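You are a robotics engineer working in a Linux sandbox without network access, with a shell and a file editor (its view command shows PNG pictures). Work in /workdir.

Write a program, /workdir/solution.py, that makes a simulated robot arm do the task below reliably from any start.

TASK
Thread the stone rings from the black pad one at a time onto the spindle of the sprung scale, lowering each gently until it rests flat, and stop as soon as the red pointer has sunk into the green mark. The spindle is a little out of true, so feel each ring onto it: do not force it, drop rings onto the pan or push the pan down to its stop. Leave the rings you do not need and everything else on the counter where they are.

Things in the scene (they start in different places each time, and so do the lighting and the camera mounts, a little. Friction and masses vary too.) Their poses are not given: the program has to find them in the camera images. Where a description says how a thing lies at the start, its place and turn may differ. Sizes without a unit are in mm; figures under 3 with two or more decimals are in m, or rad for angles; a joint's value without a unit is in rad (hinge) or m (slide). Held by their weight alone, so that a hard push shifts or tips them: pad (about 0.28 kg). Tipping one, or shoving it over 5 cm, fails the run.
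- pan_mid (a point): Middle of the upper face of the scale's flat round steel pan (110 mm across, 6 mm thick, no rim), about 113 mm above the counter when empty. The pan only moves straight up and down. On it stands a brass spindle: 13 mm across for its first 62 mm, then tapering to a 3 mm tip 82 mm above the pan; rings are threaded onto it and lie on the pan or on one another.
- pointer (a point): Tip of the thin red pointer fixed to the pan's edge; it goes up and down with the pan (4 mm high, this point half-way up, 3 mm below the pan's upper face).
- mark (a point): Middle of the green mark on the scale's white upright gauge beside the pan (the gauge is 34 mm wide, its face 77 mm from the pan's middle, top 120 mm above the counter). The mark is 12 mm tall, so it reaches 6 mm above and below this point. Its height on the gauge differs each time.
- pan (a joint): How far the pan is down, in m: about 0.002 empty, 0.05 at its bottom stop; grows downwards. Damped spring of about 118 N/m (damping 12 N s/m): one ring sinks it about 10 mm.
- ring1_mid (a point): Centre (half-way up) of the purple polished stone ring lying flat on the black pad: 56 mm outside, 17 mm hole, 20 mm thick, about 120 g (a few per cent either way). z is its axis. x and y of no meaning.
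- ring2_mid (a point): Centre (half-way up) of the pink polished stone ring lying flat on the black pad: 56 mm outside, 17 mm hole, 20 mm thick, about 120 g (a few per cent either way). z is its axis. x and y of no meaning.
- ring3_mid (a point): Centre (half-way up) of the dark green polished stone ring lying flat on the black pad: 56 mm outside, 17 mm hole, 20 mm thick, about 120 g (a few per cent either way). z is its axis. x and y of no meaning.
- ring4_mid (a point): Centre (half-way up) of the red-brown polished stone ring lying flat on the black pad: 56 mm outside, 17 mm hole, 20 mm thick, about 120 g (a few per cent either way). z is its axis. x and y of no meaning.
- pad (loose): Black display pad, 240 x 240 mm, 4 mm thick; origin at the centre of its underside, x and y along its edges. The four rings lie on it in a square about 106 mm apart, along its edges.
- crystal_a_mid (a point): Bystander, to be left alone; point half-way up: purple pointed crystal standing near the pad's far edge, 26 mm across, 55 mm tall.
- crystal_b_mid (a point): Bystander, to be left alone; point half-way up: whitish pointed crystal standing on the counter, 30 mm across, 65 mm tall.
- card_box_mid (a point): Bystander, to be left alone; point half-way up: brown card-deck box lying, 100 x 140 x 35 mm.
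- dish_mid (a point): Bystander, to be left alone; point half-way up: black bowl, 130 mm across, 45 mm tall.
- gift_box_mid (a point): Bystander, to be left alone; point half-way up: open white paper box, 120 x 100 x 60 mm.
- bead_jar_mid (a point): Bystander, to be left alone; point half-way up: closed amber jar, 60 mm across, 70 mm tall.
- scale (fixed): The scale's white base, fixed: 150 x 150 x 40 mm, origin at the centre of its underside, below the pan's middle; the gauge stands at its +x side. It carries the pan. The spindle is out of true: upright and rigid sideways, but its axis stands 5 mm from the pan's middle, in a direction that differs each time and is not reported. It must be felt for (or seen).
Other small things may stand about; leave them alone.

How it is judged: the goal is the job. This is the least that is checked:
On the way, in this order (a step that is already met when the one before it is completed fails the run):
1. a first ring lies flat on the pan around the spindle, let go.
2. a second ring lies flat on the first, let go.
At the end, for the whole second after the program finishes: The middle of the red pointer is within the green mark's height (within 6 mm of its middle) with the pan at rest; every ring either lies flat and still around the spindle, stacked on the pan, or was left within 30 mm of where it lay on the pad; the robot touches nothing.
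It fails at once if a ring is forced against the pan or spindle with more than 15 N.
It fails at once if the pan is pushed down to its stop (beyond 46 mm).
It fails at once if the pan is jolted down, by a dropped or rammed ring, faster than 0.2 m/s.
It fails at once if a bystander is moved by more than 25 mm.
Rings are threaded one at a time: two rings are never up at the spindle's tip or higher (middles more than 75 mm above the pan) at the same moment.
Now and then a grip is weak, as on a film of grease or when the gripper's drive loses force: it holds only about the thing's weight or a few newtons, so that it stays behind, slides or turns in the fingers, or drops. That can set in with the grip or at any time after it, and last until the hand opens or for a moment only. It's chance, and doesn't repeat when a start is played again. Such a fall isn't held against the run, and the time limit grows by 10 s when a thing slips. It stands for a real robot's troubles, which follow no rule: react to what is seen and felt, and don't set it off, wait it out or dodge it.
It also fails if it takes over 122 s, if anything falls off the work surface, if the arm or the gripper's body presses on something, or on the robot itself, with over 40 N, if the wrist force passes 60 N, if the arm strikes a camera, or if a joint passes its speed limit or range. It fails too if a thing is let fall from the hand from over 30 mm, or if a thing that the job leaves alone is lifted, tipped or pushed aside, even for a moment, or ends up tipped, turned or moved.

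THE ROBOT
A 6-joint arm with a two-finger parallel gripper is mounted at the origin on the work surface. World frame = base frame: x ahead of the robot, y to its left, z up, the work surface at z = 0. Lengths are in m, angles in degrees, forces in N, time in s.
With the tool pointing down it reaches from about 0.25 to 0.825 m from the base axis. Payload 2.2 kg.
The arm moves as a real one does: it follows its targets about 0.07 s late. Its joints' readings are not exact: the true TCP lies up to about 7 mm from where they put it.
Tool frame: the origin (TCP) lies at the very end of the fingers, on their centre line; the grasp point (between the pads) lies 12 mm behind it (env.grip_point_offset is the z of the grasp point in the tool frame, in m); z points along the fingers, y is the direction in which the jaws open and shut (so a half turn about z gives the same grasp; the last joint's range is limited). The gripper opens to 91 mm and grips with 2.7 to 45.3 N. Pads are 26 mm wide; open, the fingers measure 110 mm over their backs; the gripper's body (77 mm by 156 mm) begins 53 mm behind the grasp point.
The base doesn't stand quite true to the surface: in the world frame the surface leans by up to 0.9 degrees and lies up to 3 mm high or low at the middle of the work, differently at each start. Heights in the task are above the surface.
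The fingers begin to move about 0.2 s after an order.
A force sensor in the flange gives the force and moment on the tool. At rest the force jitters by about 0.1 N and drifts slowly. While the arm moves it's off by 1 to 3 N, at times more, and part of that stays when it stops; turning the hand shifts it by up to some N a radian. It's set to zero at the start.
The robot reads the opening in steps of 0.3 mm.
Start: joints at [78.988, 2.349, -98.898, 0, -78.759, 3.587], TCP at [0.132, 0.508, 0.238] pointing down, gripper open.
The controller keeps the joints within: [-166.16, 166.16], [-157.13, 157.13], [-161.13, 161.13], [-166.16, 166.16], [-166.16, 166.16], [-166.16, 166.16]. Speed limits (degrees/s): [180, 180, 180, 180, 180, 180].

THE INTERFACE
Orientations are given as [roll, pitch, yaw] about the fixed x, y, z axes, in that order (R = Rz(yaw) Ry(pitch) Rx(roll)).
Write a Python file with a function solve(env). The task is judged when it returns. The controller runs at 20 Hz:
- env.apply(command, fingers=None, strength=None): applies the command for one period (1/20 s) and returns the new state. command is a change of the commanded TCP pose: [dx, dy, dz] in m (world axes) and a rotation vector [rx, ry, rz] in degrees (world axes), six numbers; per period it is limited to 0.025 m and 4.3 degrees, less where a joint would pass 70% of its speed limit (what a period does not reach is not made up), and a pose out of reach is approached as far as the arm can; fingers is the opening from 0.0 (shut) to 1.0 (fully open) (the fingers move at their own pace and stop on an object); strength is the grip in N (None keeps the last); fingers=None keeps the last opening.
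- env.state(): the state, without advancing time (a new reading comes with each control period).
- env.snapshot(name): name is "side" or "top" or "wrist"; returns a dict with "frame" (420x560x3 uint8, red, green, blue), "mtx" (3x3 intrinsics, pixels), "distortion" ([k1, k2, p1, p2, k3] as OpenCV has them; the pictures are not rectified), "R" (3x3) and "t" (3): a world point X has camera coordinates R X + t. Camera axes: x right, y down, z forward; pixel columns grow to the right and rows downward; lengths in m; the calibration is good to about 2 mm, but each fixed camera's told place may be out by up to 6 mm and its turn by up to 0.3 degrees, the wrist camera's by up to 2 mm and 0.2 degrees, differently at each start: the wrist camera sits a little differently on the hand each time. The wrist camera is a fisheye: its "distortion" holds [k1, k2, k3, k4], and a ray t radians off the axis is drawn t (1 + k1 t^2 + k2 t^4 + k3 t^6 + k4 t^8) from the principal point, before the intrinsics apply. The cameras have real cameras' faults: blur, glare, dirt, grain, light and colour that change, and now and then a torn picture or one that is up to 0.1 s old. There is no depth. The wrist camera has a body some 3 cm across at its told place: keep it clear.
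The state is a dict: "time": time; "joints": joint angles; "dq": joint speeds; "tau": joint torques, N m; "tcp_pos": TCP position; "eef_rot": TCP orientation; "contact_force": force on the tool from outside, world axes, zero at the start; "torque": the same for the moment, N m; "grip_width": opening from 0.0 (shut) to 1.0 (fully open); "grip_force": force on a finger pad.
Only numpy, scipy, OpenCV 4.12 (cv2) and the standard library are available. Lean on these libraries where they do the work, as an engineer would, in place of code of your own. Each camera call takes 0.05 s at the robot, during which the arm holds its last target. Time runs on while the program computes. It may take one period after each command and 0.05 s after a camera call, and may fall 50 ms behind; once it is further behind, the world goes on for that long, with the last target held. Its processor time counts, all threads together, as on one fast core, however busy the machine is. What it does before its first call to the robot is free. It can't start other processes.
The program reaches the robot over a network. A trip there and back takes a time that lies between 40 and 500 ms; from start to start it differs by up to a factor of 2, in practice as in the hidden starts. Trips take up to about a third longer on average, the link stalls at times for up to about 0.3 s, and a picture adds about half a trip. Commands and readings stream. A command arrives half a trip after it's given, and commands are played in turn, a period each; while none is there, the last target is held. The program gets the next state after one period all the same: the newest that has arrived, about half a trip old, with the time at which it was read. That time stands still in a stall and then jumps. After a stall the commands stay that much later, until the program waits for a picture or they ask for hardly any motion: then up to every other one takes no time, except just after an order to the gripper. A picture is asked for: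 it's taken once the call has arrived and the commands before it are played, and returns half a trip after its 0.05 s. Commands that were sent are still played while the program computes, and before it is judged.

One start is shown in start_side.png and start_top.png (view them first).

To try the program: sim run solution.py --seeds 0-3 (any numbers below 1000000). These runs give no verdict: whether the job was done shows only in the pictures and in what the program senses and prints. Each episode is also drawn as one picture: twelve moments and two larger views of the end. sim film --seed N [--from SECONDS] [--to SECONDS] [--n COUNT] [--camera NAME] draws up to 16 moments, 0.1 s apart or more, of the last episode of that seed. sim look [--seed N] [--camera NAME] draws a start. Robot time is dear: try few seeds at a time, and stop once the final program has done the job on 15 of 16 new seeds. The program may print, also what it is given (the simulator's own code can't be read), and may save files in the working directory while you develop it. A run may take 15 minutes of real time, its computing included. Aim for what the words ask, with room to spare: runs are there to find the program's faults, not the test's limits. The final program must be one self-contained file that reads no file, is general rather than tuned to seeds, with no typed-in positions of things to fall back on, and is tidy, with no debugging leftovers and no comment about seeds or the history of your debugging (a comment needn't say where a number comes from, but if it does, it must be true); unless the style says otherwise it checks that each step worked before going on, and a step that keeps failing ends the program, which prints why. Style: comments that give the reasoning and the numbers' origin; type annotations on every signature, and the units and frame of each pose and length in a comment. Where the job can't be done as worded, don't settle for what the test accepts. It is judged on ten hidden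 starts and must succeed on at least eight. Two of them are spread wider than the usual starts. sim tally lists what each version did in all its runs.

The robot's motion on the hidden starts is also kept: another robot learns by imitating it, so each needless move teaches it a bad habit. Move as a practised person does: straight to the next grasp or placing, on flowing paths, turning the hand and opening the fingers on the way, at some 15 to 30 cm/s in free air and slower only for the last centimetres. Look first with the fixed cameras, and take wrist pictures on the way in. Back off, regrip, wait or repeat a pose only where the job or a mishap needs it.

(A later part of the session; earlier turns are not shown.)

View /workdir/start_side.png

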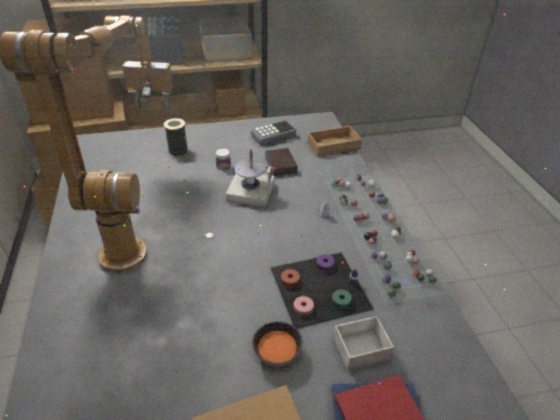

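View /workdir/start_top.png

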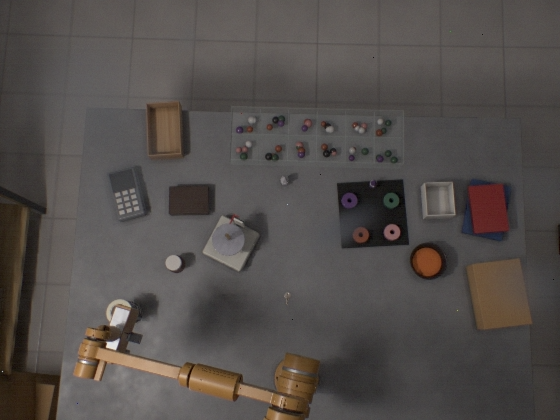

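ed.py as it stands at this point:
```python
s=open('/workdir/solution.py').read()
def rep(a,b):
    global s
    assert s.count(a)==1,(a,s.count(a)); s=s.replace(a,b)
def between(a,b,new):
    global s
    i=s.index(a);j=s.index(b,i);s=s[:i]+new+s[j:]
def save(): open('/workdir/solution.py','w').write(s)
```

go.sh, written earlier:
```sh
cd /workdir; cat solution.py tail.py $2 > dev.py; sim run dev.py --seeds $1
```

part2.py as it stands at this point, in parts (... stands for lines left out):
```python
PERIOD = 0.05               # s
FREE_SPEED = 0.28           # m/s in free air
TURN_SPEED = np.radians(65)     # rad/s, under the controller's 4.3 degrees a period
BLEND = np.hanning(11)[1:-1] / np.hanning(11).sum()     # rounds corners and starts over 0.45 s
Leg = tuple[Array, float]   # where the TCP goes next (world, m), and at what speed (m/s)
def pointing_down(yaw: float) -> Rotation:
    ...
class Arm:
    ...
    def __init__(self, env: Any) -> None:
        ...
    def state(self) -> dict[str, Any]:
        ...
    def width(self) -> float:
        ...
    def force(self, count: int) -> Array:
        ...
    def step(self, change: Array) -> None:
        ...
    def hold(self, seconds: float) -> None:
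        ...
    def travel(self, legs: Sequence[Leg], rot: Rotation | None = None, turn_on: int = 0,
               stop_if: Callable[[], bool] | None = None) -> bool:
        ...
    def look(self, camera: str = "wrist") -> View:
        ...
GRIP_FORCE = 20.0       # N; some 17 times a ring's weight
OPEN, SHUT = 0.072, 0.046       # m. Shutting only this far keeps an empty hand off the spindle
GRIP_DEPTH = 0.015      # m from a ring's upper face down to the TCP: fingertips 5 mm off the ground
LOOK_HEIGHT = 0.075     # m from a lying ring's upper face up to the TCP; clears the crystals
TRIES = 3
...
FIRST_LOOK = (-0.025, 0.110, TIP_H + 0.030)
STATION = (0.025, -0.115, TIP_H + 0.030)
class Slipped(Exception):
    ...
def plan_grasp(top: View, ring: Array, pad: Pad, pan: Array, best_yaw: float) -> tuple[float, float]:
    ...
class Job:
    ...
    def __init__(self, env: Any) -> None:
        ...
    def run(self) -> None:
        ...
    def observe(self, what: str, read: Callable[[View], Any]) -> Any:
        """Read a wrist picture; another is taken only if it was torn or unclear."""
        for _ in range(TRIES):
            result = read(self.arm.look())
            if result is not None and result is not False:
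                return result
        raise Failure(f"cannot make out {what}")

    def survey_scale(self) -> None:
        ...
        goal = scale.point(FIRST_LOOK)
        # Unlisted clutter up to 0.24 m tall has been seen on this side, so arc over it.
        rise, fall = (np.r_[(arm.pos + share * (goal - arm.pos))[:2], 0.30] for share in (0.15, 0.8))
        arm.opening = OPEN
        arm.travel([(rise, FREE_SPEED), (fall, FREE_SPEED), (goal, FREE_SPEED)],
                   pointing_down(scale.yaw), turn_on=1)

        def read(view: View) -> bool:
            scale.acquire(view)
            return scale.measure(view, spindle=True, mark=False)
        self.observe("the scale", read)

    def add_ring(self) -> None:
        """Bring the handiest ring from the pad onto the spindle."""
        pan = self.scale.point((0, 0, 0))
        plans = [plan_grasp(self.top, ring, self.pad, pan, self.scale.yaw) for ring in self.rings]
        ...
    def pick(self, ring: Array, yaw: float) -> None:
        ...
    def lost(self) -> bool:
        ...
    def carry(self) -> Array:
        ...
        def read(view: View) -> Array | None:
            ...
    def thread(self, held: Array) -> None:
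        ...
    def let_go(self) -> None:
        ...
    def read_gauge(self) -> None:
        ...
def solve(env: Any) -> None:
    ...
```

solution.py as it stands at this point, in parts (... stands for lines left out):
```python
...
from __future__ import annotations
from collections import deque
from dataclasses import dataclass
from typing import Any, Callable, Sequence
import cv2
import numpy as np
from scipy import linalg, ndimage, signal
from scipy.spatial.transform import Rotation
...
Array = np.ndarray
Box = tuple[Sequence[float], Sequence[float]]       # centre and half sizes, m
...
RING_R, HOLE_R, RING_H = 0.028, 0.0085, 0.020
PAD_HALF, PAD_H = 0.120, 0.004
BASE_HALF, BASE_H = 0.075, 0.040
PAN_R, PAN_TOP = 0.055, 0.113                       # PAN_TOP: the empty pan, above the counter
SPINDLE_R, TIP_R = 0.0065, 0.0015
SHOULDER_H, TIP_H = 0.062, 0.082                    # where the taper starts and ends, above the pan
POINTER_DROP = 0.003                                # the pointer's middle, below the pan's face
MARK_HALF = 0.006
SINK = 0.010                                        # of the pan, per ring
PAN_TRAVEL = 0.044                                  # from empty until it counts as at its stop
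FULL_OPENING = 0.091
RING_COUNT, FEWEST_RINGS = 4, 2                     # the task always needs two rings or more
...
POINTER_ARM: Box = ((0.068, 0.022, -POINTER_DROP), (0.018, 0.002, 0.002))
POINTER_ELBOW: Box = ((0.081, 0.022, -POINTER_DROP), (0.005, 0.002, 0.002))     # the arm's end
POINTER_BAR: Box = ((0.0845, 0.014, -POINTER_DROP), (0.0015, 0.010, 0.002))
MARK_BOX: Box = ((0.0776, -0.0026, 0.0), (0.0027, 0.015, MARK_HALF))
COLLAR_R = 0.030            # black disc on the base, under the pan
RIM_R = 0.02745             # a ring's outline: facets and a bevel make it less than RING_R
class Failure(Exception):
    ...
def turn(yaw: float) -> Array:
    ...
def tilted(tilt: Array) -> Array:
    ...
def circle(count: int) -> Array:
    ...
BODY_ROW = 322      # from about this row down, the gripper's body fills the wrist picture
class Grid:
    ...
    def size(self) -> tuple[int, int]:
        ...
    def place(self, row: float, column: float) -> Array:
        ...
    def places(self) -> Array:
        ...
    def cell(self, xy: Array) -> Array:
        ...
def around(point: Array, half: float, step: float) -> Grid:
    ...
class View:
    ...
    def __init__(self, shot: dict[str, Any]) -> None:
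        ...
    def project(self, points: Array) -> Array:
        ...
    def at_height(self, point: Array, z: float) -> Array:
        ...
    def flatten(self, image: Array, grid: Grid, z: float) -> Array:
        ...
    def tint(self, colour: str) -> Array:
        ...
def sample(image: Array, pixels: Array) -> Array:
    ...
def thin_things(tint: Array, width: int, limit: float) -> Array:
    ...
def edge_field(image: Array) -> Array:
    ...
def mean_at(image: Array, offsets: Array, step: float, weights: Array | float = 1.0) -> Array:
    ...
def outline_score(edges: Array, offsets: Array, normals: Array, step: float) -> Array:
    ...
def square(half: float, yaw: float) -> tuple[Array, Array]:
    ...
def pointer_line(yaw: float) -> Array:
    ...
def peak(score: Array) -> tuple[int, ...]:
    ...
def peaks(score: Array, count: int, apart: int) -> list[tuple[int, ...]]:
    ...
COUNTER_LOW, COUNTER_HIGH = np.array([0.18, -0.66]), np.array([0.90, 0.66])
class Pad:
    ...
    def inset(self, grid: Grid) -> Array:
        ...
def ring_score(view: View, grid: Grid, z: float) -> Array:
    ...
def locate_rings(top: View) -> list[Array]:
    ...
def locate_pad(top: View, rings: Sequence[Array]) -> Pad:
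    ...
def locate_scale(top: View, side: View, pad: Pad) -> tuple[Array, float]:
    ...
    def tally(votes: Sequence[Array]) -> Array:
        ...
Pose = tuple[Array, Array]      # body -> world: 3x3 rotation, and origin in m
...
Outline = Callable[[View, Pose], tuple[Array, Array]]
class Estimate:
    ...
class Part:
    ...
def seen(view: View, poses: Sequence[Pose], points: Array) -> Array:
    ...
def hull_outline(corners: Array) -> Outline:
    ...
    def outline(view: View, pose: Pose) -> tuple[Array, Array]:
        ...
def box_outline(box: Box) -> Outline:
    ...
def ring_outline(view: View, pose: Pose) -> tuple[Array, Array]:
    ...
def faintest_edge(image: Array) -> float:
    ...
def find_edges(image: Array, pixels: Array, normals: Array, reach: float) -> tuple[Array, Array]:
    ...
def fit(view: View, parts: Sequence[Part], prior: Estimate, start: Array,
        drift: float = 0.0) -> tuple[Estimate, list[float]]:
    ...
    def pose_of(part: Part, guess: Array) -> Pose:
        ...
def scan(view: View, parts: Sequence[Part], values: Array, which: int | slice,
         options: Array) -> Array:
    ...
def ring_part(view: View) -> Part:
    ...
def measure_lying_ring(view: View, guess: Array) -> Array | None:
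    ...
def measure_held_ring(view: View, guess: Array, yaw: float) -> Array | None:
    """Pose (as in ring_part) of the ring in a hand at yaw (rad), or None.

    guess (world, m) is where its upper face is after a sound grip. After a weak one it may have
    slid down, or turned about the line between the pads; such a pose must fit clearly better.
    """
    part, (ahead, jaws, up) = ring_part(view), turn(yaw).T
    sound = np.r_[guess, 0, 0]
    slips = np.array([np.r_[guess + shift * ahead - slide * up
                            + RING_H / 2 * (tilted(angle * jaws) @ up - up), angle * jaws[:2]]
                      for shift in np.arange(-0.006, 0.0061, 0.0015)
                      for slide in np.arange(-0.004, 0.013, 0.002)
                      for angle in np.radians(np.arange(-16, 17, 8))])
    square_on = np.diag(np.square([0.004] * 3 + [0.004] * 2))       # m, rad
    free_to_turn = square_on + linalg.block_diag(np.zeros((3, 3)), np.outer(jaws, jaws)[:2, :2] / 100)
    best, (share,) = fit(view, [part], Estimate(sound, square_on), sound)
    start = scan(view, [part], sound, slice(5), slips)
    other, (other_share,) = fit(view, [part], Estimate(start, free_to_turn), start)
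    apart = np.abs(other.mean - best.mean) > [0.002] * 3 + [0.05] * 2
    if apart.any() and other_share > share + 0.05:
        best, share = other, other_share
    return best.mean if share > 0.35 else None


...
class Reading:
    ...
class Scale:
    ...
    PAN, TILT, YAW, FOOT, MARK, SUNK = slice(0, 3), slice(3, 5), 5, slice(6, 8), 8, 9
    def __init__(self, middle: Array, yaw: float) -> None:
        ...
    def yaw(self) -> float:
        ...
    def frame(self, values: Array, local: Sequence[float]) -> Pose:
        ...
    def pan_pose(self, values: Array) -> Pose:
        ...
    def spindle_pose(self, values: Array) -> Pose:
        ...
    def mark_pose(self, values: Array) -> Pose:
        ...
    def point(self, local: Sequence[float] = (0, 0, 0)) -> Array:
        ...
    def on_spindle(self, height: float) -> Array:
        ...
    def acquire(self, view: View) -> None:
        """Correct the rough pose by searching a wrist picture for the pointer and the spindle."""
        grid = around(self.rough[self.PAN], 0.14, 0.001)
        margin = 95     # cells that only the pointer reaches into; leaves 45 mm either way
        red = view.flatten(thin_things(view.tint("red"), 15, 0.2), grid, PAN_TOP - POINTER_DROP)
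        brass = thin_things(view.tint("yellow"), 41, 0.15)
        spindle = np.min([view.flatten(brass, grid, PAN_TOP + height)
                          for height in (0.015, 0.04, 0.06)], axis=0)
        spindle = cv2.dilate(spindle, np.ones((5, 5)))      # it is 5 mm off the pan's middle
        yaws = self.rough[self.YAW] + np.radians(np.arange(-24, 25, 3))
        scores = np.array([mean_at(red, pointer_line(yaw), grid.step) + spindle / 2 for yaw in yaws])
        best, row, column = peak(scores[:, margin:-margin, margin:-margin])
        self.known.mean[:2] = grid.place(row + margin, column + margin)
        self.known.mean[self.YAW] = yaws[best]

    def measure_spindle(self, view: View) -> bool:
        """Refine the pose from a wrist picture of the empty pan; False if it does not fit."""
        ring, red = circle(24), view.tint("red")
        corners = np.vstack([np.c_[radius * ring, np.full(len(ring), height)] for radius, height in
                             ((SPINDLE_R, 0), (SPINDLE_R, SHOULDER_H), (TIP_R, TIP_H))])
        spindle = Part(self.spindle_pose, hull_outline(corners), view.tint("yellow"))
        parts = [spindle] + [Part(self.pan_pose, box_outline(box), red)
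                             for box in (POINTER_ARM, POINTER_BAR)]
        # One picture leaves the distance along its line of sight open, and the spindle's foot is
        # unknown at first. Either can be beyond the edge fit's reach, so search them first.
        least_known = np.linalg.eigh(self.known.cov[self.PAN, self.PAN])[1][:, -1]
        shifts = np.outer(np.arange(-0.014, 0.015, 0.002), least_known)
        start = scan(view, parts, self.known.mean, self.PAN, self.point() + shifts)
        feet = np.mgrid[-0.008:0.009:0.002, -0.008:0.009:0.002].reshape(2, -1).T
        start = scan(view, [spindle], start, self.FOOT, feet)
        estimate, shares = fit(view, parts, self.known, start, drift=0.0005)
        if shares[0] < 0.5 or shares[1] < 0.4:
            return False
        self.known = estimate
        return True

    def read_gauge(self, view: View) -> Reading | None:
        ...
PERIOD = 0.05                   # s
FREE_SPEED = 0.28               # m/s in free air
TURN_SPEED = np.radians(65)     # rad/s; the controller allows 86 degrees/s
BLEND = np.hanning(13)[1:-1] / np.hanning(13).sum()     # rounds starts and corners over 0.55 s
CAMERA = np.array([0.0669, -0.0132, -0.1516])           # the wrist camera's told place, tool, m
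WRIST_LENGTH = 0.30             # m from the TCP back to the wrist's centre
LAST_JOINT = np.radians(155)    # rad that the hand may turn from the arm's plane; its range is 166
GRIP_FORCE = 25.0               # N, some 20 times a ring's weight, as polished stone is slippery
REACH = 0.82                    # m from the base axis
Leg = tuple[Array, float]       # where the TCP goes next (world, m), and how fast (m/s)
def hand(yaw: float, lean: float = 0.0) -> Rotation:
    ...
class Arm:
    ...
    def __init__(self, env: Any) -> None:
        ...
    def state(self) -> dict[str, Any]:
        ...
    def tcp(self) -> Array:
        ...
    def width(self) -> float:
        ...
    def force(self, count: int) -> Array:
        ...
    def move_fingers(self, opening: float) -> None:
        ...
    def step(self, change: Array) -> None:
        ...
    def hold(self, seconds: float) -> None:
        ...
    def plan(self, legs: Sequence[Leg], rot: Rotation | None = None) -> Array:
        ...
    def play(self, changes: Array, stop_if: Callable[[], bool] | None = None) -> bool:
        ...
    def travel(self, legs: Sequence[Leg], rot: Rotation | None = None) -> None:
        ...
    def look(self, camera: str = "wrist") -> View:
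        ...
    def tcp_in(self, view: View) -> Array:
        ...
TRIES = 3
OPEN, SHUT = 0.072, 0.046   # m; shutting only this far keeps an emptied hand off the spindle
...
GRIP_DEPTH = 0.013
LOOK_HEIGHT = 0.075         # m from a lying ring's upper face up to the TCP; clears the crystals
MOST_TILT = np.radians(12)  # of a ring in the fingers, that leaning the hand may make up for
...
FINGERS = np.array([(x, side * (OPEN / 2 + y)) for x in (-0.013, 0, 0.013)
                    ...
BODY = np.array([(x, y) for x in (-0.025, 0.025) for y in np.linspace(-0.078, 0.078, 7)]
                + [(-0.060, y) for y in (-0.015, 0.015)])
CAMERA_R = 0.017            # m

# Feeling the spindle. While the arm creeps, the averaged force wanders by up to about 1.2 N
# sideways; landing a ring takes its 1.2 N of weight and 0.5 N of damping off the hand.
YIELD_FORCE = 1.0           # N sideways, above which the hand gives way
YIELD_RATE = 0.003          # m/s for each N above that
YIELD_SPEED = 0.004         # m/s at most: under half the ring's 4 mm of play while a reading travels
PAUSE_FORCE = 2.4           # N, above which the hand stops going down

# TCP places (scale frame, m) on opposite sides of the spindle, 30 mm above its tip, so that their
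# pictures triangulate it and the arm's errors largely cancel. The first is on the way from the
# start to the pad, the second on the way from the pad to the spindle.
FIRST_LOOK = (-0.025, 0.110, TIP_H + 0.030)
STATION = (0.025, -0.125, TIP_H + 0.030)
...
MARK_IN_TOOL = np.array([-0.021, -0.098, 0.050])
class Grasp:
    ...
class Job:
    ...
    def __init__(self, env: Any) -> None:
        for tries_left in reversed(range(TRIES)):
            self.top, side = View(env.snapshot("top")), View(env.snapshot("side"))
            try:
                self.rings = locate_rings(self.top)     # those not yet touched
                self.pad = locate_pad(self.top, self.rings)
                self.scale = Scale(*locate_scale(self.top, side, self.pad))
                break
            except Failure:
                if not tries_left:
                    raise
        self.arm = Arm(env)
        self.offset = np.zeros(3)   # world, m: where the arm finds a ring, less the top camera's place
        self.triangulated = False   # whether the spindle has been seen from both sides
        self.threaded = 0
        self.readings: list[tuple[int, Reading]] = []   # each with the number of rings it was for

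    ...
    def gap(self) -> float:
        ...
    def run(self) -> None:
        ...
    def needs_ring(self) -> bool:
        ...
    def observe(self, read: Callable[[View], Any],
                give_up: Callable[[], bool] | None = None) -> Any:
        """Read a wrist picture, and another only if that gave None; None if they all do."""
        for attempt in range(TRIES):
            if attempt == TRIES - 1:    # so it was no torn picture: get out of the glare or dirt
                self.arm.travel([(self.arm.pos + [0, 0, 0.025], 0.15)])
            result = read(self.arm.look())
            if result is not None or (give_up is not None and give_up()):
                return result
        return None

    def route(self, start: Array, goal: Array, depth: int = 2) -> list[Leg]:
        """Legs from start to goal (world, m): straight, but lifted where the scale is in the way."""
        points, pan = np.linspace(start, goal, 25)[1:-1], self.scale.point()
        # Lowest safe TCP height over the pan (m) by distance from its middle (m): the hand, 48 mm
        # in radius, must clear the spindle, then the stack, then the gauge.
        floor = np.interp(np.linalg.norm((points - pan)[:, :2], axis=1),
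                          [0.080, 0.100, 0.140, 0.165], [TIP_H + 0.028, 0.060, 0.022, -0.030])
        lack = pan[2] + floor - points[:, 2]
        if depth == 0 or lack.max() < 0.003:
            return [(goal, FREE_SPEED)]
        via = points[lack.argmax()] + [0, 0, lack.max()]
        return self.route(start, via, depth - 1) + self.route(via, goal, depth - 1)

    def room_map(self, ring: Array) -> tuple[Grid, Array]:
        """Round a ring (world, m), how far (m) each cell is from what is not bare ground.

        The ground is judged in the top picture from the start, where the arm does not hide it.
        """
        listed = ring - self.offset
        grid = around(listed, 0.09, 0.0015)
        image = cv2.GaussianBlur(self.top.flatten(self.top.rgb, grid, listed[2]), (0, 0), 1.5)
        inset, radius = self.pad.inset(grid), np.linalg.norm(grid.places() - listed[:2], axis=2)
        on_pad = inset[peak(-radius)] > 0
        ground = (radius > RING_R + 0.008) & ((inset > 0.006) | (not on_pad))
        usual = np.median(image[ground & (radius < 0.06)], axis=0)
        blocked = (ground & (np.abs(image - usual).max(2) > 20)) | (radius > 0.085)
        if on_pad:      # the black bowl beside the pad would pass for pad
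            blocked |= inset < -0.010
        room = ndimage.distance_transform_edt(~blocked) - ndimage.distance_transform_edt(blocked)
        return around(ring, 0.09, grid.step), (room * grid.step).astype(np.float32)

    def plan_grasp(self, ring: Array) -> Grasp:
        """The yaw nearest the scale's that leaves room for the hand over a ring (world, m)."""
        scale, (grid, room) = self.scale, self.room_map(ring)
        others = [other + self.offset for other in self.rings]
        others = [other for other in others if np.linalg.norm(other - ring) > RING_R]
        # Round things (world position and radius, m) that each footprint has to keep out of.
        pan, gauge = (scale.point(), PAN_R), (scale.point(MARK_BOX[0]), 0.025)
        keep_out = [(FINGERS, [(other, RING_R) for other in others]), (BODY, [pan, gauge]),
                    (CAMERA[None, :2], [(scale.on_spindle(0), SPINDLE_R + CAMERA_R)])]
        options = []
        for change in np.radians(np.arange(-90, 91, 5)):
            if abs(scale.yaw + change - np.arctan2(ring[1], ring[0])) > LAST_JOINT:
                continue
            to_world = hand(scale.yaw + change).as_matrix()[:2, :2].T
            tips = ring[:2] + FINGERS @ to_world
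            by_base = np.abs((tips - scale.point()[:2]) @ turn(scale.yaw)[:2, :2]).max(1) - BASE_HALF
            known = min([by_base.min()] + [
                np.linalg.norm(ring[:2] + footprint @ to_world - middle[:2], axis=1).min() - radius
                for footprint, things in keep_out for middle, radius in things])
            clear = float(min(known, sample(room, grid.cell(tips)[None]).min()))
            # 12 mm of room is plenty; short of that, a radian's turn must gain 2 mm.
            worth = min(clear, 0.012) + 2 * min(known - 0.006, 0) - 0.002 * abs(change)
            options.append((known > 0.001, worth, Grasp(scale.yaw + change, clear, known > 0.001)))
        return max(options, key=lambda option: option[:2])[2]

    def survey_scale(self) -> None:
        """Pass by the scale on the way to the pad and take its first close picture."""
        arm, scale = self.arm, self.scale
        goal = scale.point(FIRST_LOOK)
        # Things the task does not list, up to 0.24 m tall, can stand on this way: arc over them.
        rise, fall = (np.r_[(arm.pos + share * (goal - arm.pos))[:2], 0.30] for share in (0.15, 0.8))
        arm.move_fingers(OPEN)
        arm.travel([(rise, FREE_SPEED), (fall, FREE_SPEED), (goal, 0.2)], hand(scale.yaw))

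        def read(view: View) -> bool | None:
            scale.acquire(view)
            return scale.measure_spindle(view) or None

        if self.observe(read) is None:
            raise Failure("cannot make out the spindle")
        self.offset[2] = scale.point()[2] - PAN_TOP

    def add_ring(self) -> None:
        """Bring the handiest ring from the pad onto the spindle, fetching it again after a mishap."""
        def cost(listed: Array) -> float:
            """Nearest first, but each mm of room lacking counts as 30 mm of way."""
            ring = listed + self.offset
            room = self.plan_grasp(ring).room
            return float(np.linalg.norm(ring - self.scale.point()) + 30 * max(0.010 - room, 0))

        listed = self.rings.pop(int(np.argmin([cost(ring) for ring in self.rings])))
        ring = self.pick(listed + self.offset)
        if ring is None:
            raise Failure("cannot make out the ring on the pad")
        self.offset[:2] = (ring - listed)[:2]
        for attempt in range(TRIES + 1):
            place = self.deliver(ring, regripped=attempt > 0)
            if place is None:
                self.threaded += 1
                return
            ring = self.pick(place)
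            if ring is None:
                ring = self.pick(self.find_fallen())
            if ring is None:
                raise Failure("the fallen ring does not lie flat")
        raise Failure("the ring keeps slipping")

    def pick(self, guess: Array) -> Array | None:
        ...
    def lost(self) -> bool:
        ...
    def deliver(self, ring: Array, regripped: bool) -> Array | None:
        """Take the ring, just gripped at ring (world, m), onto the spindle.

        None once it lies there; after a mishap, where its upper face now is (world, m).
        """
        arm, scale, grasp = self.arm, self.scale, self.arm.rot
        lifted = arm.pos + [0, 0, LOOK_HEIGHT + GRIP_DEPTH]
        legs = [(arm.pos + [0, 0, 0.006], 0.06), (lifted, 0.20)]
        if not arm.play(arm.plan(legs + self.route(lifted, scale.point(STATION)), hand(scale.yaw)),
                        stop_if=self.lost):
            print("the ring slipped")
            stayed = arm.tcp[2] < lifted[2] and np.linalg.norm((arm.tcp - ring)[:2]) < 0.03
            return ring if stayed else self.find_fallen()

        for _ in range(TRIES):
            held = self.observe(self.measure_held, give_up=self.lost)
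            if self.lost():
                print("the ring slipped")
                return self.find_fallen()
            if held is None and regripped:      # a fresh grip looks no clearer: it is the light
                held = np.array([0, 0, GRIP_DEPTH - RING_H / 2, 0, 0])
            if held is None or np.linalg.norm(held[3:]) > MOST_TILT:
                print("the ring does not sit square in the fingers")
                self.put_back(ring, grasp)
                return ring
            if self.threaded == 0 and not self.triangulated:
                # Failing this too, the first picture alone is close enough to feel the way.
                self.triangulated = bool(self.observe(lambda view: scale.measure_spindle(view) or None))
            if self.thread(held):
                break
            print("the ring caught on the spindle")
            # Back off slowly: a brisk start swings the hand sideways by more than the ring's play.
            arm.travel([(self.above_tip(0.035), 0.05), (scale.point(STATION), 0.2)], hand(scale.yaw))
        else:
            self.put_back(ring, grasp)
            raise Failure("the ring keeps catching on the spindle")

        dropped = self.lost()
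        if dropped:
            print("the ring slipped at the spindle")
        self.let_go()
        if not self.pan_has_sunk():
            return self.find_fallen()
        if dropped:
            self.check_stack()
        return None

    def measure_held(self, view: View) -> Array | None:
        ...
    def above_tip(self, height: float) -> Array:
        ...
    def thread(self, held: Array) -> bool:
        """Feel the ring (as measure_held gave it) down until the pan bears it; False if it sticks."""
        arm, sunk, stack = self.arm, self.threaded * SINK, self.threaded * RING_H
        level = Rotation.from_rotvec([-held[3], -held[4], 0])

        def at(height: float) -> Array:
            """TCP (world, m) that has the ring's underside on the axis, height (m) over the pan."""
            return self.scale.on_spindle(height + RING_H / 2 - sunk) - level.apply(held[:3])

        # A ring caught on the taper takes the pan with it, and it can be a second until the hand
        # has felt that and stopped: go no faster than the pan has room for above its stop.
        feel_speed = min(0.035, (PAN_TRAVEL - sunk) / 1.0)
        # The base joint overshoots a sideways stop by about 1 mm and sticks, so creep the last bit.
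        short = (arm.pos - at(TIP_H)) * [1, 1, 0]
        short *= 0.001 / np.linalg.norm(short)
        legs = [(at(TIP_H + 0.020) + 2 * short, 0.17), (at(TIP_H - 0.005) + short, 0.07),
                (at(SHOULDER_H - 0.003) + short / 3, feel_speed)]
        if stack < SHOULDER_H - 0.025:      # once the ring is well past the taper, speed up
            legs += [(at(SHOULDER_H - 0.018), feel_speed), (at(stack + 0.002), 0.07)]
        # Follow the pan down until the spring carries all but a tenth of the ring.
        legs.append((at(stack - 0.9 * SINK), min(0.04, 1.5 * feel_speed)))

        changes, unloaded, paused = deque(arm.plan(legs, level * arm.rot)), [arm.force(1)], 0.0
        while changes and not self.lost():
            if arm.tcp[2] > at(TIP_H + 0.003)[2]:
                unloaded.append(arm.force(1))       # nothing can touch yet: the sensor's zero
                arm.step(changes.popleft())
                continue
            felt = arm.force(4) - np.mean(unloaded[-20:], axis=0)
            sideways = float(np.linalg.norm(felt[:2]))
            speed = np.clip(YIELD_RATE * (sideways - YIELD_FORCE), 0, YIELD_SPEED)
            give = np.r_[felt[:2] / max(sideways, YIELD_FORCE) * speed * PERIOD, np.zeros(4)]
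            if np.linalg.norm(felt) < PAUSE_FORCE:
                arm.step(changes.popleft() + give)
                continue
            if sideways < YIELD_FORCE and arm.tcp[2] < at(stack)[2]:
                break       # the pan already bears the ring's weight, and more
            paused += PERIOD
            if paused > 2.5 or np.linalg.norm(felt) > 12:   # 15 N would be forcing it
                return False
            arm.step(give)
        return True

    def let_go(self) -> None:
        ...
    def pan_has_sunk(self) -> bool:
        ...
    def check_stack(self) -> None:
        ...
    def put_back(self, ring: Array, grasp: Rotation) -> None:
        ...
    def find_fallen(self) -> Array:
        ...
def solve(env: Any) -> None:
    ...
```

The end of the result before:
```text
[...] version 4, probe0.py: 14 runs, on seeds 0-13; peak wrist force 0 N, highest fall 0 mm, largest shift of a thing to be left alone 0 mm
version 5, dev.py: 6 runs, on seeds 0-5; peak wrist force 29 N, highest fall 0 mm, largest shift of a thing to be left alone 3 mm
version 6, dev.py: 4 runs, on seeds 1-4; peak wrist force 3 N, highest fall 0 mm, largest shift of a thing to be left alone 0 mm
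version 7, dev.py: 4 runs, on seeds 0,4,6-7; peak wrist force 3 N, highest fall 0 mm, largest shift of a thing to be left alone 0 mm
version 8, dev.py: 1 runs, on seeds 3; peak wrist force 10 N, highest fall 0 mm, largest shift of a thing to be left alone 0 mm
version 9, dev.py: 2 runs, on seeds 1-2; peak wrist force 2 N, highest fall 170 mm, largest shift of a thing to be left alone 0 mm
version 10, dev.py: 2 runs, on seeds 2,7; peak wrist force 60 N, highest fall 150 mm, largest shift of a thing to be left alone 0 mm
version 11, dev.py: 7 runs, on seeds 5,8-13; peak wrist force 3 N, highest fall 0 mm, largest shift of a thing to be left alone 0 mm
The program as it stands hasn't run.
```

```bash
cd /workdir && sed -n 820,832p solution.py; sed -n 1100,1170p solution.py; awk 'length>100{print FILENAME": "FNR": "length}' solution.py
```

```text
    def run(self) -> None:
        """The whole job; raises Failure if a step keeps failing."""
        self.survey_scale()
        while self.threaded < FEWEST_RINGS or self.needs_ring():
            if not self.rings:
                raise Failure("all rings are on and the pointer is still above the mark")
            self.add_ring()
            print(f"ring {self.threaded} is on: the pointer is {1000 * self.gap:+.1f} mm "
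                  "from the mark's middle")
        if self.gap < -MARK_HALF:
            raise Failure("the pointer has passed the mark")

    def needs_ring(self) -> bool:
    def pan_has_sunk(self) -> bool:
        """Read the gauge: has the pan taken another ring's weight?"""
        arm, scale = self.arm, self.scale
        reading = self.observe(scale.read_gauge)
        if reading is None:     # glare depends on the direction, so try from the side
            arm.travel(self.route(arm.pos, scale.point(STATION)), hand(scale.yaw))
            reading = self.observe(scale.read_gauge)
        if reading is None:
            raise Failure("cannot make out the gauge")
        if reading.sunk < (self.threaded + 0.5) * SINK:
            return False
        self.readings.append((self.threaded + 1, reading))
        return True

    def check_stack(self) -> None:
        """Make sure that a ring which fell on the pan went round the spindle."""
        arm, count = self.arm, self.threaded + 1
        top = self.scale.on_spindle(count * (RING_H - SINK))
        rot = hand(self.scale.yaw)
        overhead = np.r_[(top - rot.apply(CAMERA))[:2], self.scale.point(STATION)[2]]
        arm.travel(self.route(arm.pos, overhead), rot)
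        ring = self.observe(lambda view: measure_lying_ring(view, top))
        if ring is None or np.linalg.norm((ring - top)[:2]) > HOLE_R:
            raise Failure("the ring fell on the pan beside the spindle")

    def put_back(self, ring: Array, grasp: Rotation) -> None:
        """Let the ring go just above where it lay (world, m), so that it settles flat.

        The fingertips stop above its upper face, or they would land on it if it slipped out first.
        """
        arm = self.arm
        legs = self.route(arm.pos, ring + [0, 0, LOOK_HEIGHT]) + [(ring + [0, 0, 0.004], 0.10)]
        arm.play(arm.plan(legs, grasp), stop_if=self.lost)
        arm.move_fingers(OPEN)
        arm.hold(0.3)

    def find_fallen(self) -> Array:
        """Middle of the upper face (world, m) of the ring that fell on the counter or the pad."""
        arm, scale = self.arm, self.scale
        arm.move_fingers(OPEN)
        grid, z = Grid(COUNTER_LOW, COUNTER_HIGH, 0.002), RING_H + self.offset[2]
        for camera in ("wrist", "top", "side", "top"):
            view = arm.look(camera)
            offset = self.offset * (camera != "wrist")
            score = ring_score(view, grid, z - offset[2])
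            stack = view.at_height(scale.on_spindle(self.threaded * (RING_H - SINK)), z)
            for known in [ring + self.offset for ring in self.rings] + [stack]:
                score[np.linalg.norm(grid.places() - (known - offset)[:2], axis=2) < 0.035] = 0
            if score.max() > 0.72:
                place = grid.place(*peak(score))
                on_pad = self.pad.inset(around(place + (offset - self.offset)[:2], 0, 1)).item() > 0
                return np.r_[place + offset[:2], z + PAD_H * on_pad]
            if camera == "side":        # the arm itself may hide it: move over and look again
                arm.travel(self.route(arm.pos, scale.point(FIRST_LOOK)), hand(scale.yaw))
        raise Failure("the fallen ring is not to be seen lying flat")


def solve(env: Any) -> None:
    """Do the job, or print why it could not be done."""
    try:
        Job(env).run()
    except Failure as why:
        print(f"stopped: {why}")
solution.py: 506: 102
solution.py: 577: 101
solution.py: 766: 101
solution.py: 802: 103
solution.py: 853: 101
solution.py: 898: 101
solution.py: 913: 101
solution.py: 926: 102
solution.py: 1002: 104
solution.py: 1007: 101
solution.py: 1044: 102
```

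```bash
cd /workdir && cat > e.py <<'EOF'
from ed import *
import ed
rep('''((inset > 0.006) | (not on_pad))
        usual = np.median(image[ground & (radius < 0.06)], axis=0)
        blocked = (ground & (np.abs(image - usual).max(2) > 20)) | (radius > 0.085)
''','''((inset > 0.009) | (not on_pad))
        excess = image - np.median(image[ground & (radius < 0.06)], axis=0)
        # What is darker than the black pad can only be a shadow.
        unlike = (excess if on_pad else np.abs(excess)).max(2) > 20
        blocked = (ground & unlike) | (radius > 0.085)
''')
rep('''    free_to_turn = square_on + linalg.block_diag(np.zeros((3, 3)), np.outer(jaws, jaws)[:2, :2] / 100)
''','''    swing = np.r_[0, 0, 0, 0.1 * jaws[:2]]                          # rad
    free_to_turn = square_on + np.outer(swing, swing)
''')
rep('''        scores = np.array([mean_at(red, pointer_line(yaw), grid.step) + spindle / 2 for yaw in yaws])
''','''        scores = spindle / 2 + [mean_at(red, pointer_line(yaw), grid.step) for yaw in yaws]
''')
rep("# m/s at most: under half the ring's 4 mm of play while a reading travels","# m/s at most: under half the 4 mm of play while a reading travels")
rep("# world, m: where the arm finds a ring, less the top camera's place","# world, m: from the top camera's places to the arm's")
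rep('''"""Legs from start to goal (world, m): straight, but lifted where the scale is in the way."""''','''"""Legs from start to goal (world, m): straight, but lifted over the scale if need be."""''')
rep('''            by_base = np.abs((tips - scale.point()[:2]) @ turn(scale.yaw)[:2, :2]).max(1) - BASE_HALF
            known = min([by_base.min()] + [''','''            from_pan = np.abs((tips - scale.point()[:2]) @ turn(scale.yaw)[:2, :2])
            known = min([from_pan.max(1).min() - BASE_HALF] + [''')
rep('''        rise, fall = (np.r_[(arm.pos + share * (goal - arm.pos))[:2], 0.30] for share in (0.15, 0.8))
''','''        rise, fall = (np.r_[(arm.pos + part * (goal - arm.pos))[:2], 0.30] for part in (0.15, 0.8))
''')
rep('''"""Bring the handiest ring from the pad onto the spindle, fetching it again after a mishap."""''','''"""Bring the handiest ring from the pad onto the spindle; fetch it again after a mishap."""''')
rep('''                self.triangulated = bool(self.observe(lambda view: scale.measure_spindle(view) or None))
''','''                self.triangulated = bool(self.observe(scale.measure_spindle))
''')
rep('''            arm.travel([(self.above_tip(0.035), 0.05), (scale.point(STATION), 0.2)], hand(scale.yaw))
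''','''            legs = [(self.above_tip(0.035), 0.05), (scale.point(STATION), 0.2)]
            arm.travel(legs, hand(scale.yaw))
''')
rep('''"""Feel the ring (as measure_held gave it) down until the pan bears it; False if it sticks."""''','''"""Feel the ring (from measure_held) down until the pan bears it; False if it sticks."""''')
rep('''"""Read a wrist picture, and another only if that gave None; None if they all do."""''','''"""Read a wrist picture, and another only if that gave None or False; None if all do."""''')
rep('''            if result is not None or (give_up is not None and give_up()):
                return result
        return None''','''            if result is not None and result is not False:
                return result
            if give_up is not None and give_up():
                break
        return None''')
rep('''        def read(view: View) -> bool | None:
            scale.acquire(view)
            return scale.measure_spindle(view) or None
''','''        def read(view: View) -> bool:
            scale.acquire(view)
            return scale.measure_spindle(view)
''')
save()
EOF
python e.py && awk 'length>100{print FILENAME": "FNR": "length}' solution.py; grep -n "def measure_spindle" -A22 solution.py | tail -8; cat rooms.py; python rooms.py
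```

```text
598-        estimate, shares = fit(view, parts, self.known, start, drift=0.0005)
599-        if shares[0] < 0.5 or shares[1] < 0.4:
600-            return False
601-        self.known = estimate
602-        return True
603-
604-    def read_gauge(self, view: View) -> Reading | None:
605-        """Read the gauge from a wrist picture; None if the pointer or the mark is unclear."""
from solution import *
from geo import *;from mosaic import *
ims=[]
class Env:
    def __init__(s,d): s.d=d
    def snapshot(s,n): return s.d[n]
    def state(s): return dict(tcp_pos=np.zeros(3),eef_rot=[180,0,0])
for f in sorted(glob.glob('data/fix_*')):
    j=Job(Env(pickle.load(open(f,'rb'))));g=around(j.pad.middle,.19,.001);im=np.clip(j.top.flatten(j.top.rgb,g,.024)[...,::-1]*1.5,0,255).astype(np.uint8).copy();o=[]
    for r in j.rings:
        p=j.plan_grasp(r);o.append((round(np.degrees(p.yaw-j.scale.yaw)),round(p.room*1e3)));gg,room=j.room_map(r)
        for u in g.cell(gg.places()[(room<0)&(room>-.002)&(np.linalg.norm(gg.places()-r[:2],axis=2)<.07)]): cv2.circle(im,tuple(u.astype(int).tolist()),0,(0,0,255))
        for u in g.cell(r[:2]+FINGERS@hand(p.yaw).as_matrix()[:2,:2].T): cv2.circle(im,tuple(u.astype(int).tolist()),2,(255,255,0),-1)
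    print(f[9:14],o);ims.append(im)
cv2.imwrite('m1.png',mosaic(ims,5))
12209 [(-30, 14), (-10, 13), (0, 30), (0, 27)]
19417 [(0, 14), (-10, 12), (0, 29), (0, 12)]
23218 [(-30, 12), (0, 14), (10, 14), (0, 18)]
33596 [(0, 15), (0, 26), (0, 18), (0, 17)]
36604 [(35, 11), (0, 24), (25, 13), (0, 17)]
41380 [(0, 19), (0, 24), (0, 19), (-15, 11)]
52138 [(0, 23), (0, 27), (0, 14), (20, 13)]
53209 [(0, 25), (0, 23), (-30, 12), (0, 23)]
54089 [(0, 20), (-40, 12), (0, 31), (0, 37)]
64854 [(20, 12), (20, 13), (0, 21), (0, 23)]
71913 [(-10, 13), (0, 22), (5, 12), (0, 27)]
72725 [(-15, 14), (0, 37), (0, 13), (-15, 13)]
85955 [(0, 24), (0, 20), (0, 27), (0, 32)]
96349 [(0, 26), (0, 36), (0, 13), (15, 11)]
```

View /workdir/m1.png

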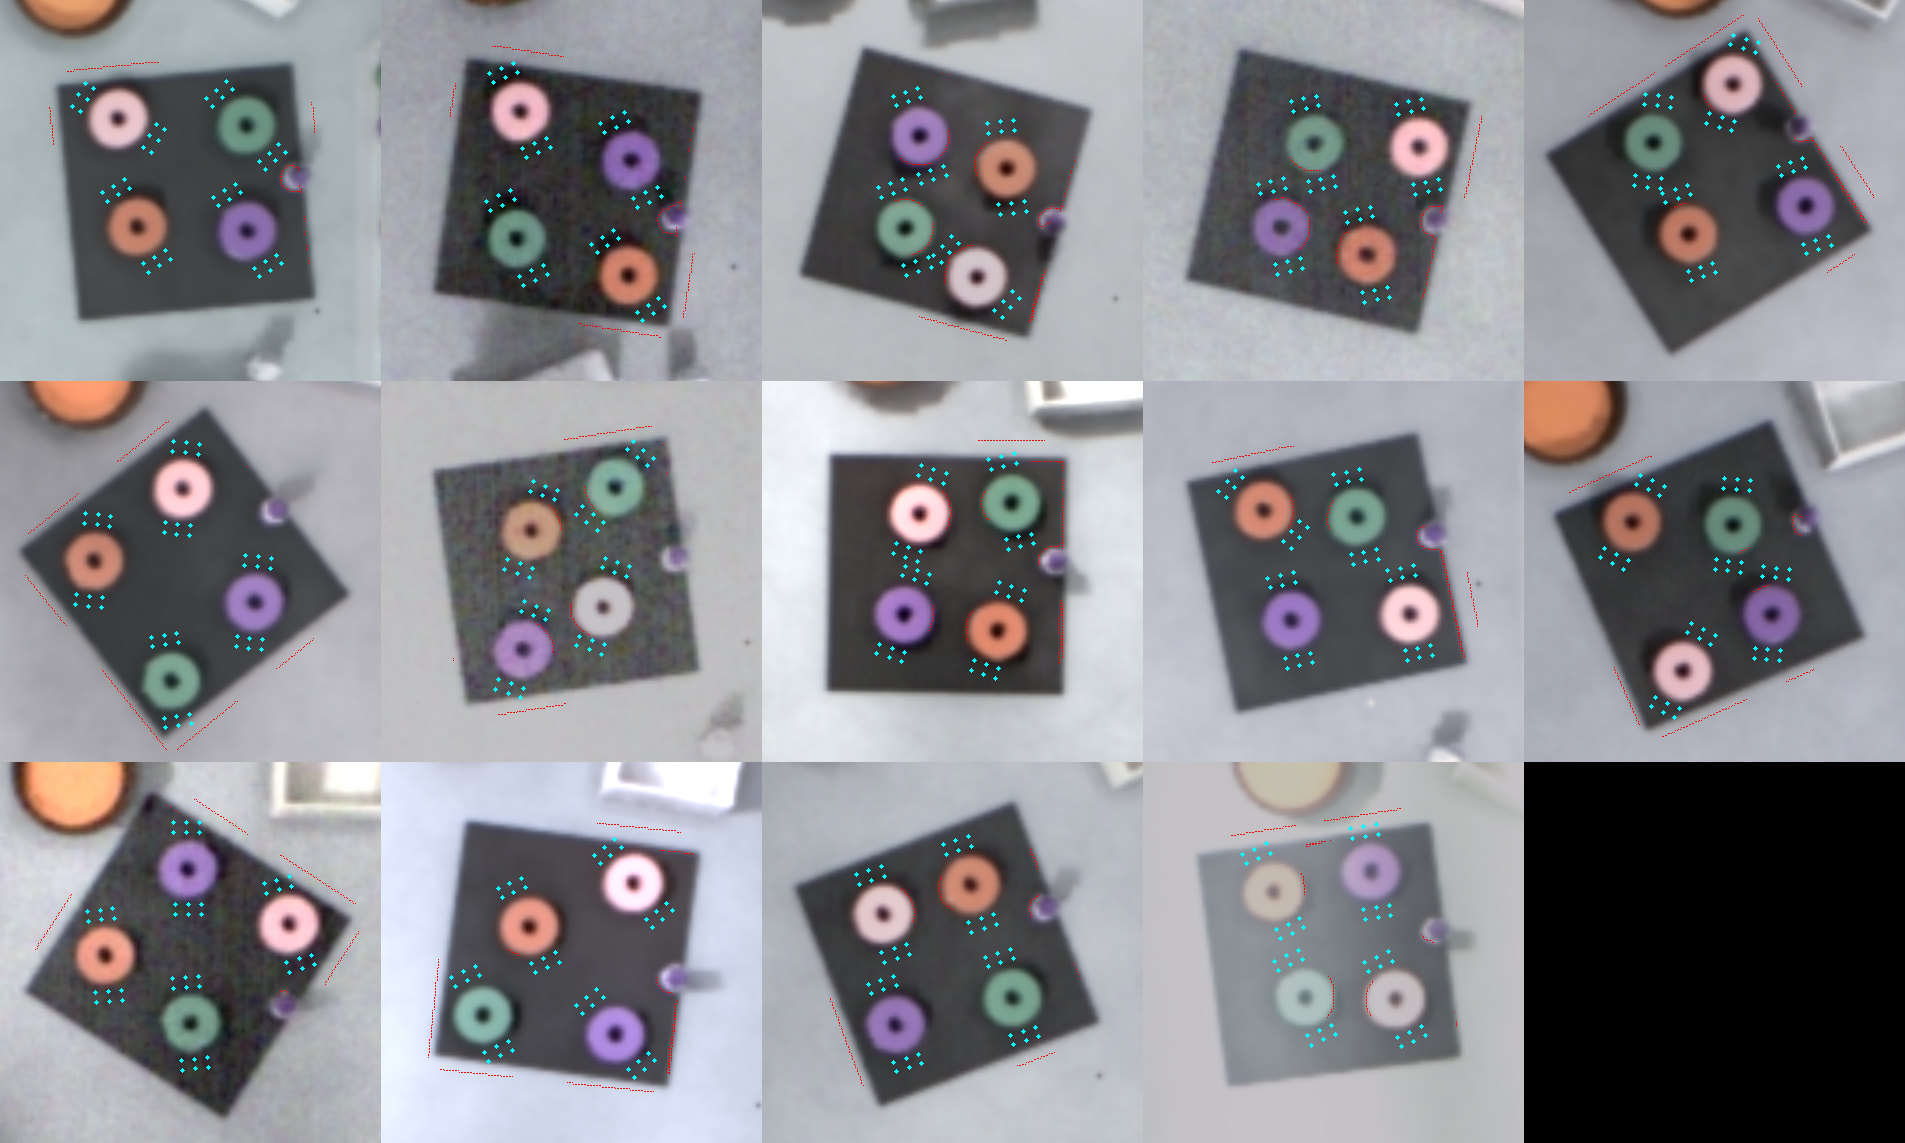

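```bash
cd /workdir && cat >> mishap.py <<'EOF'
_pb=Job.put_back
def _pb2(self,ring,grasp):
    _pb(self,ring,hand(grasp.as_euler('xyz')[2]))
Job.put_back=_pb2
EOF
echo "{0:('turn',18,.013),1:('drop',.135,.2,.3)}" > plan.txt; sh go.sh 7 mishap.py
```

```text
seed 7: ran (65.88 s, 1.2 s of it while the program computed)
  peaks (forces smoothed over 0.04 s; joint_speed as a share of its limit): {'wrist_N': 3.33, 'joint_speed': 0.39}
  printed:
      injected ('turn', 18, 0.013)
      held [  -1.8   -0.4    2.   -85.3 -305.1] t=12.8
    the ring does not sit square in the fingers
      held [-0.1 -0.8  4.3  1.2  1.2] t=21.9
    ring 1 is on: the pointer is +23.7 mm from the mark's middle
      injected ('drop', 0.135, 0.2, 0.3) t=35.0
      held [ 0.8 -0.8 -0.6  0.6  1.7] t=35.7
    the ring slipped at the spindle
      held [-0.7 -0.6  4.3 -0.2  3. ] t=44.7
    ring 2 is on: the pointer is +13.9 mm from the mark's middle
      held [-0.2 -0.6  3.1 -0.   2. ] t=58.6
    ring 3 is on: the pointer is +4.0 mm from the mark's middle
    rec 36604
seed 7 drawn, picture: /workdir/pics/film_45_7.png
1 run
```

View /workdir/pics/film_45_7.png

```bash
cd /workdir && sim film --seed 7 --from 34 --to 44 --n 16 --camera side
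```

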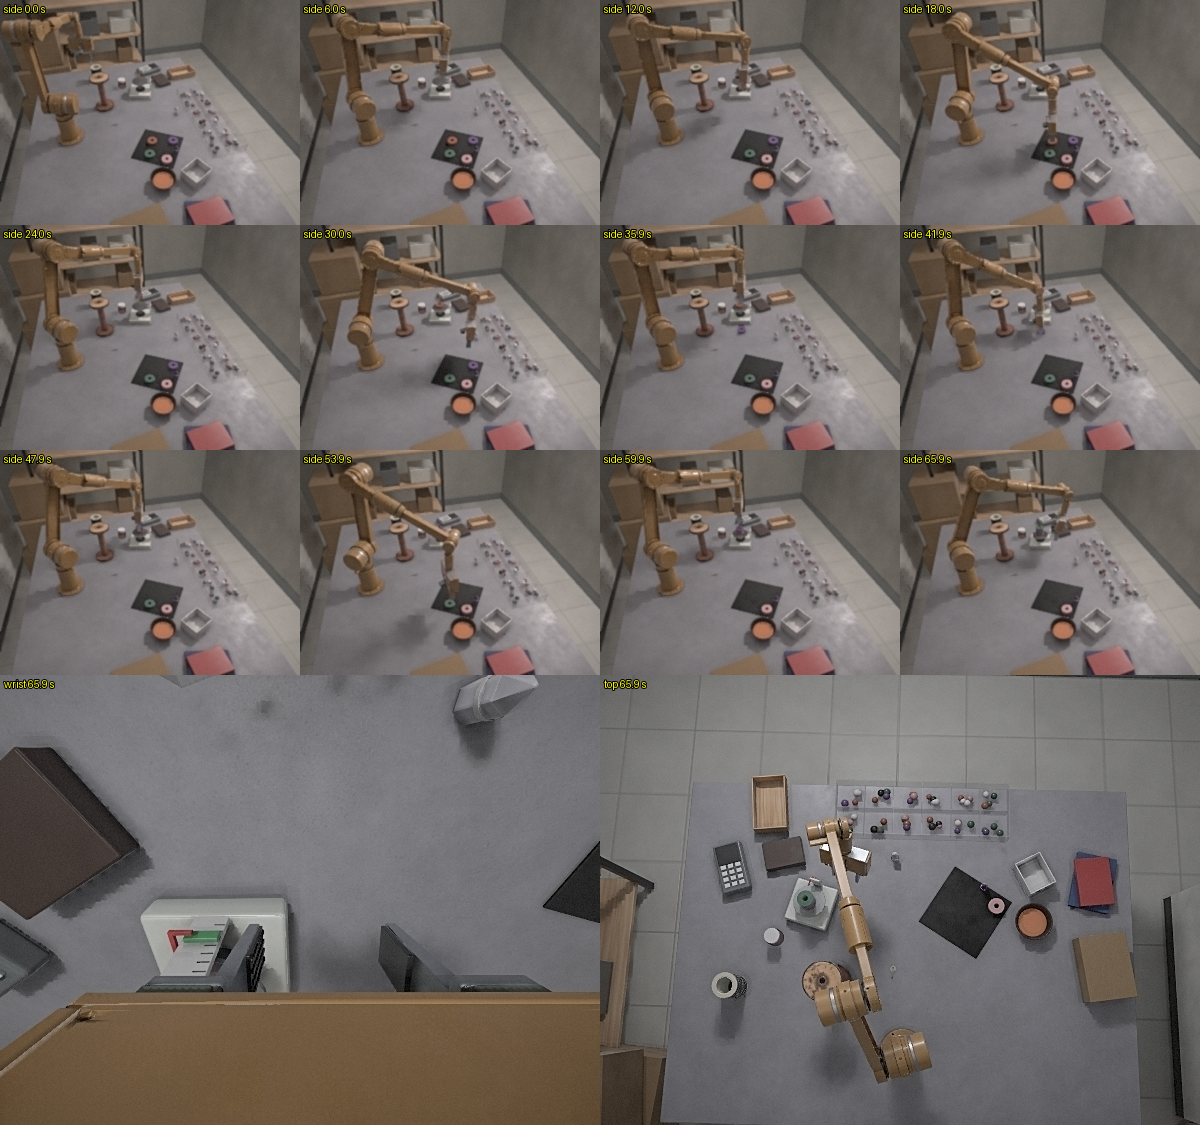

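```text
picture: /workdir/pics/part_2_7.png
```

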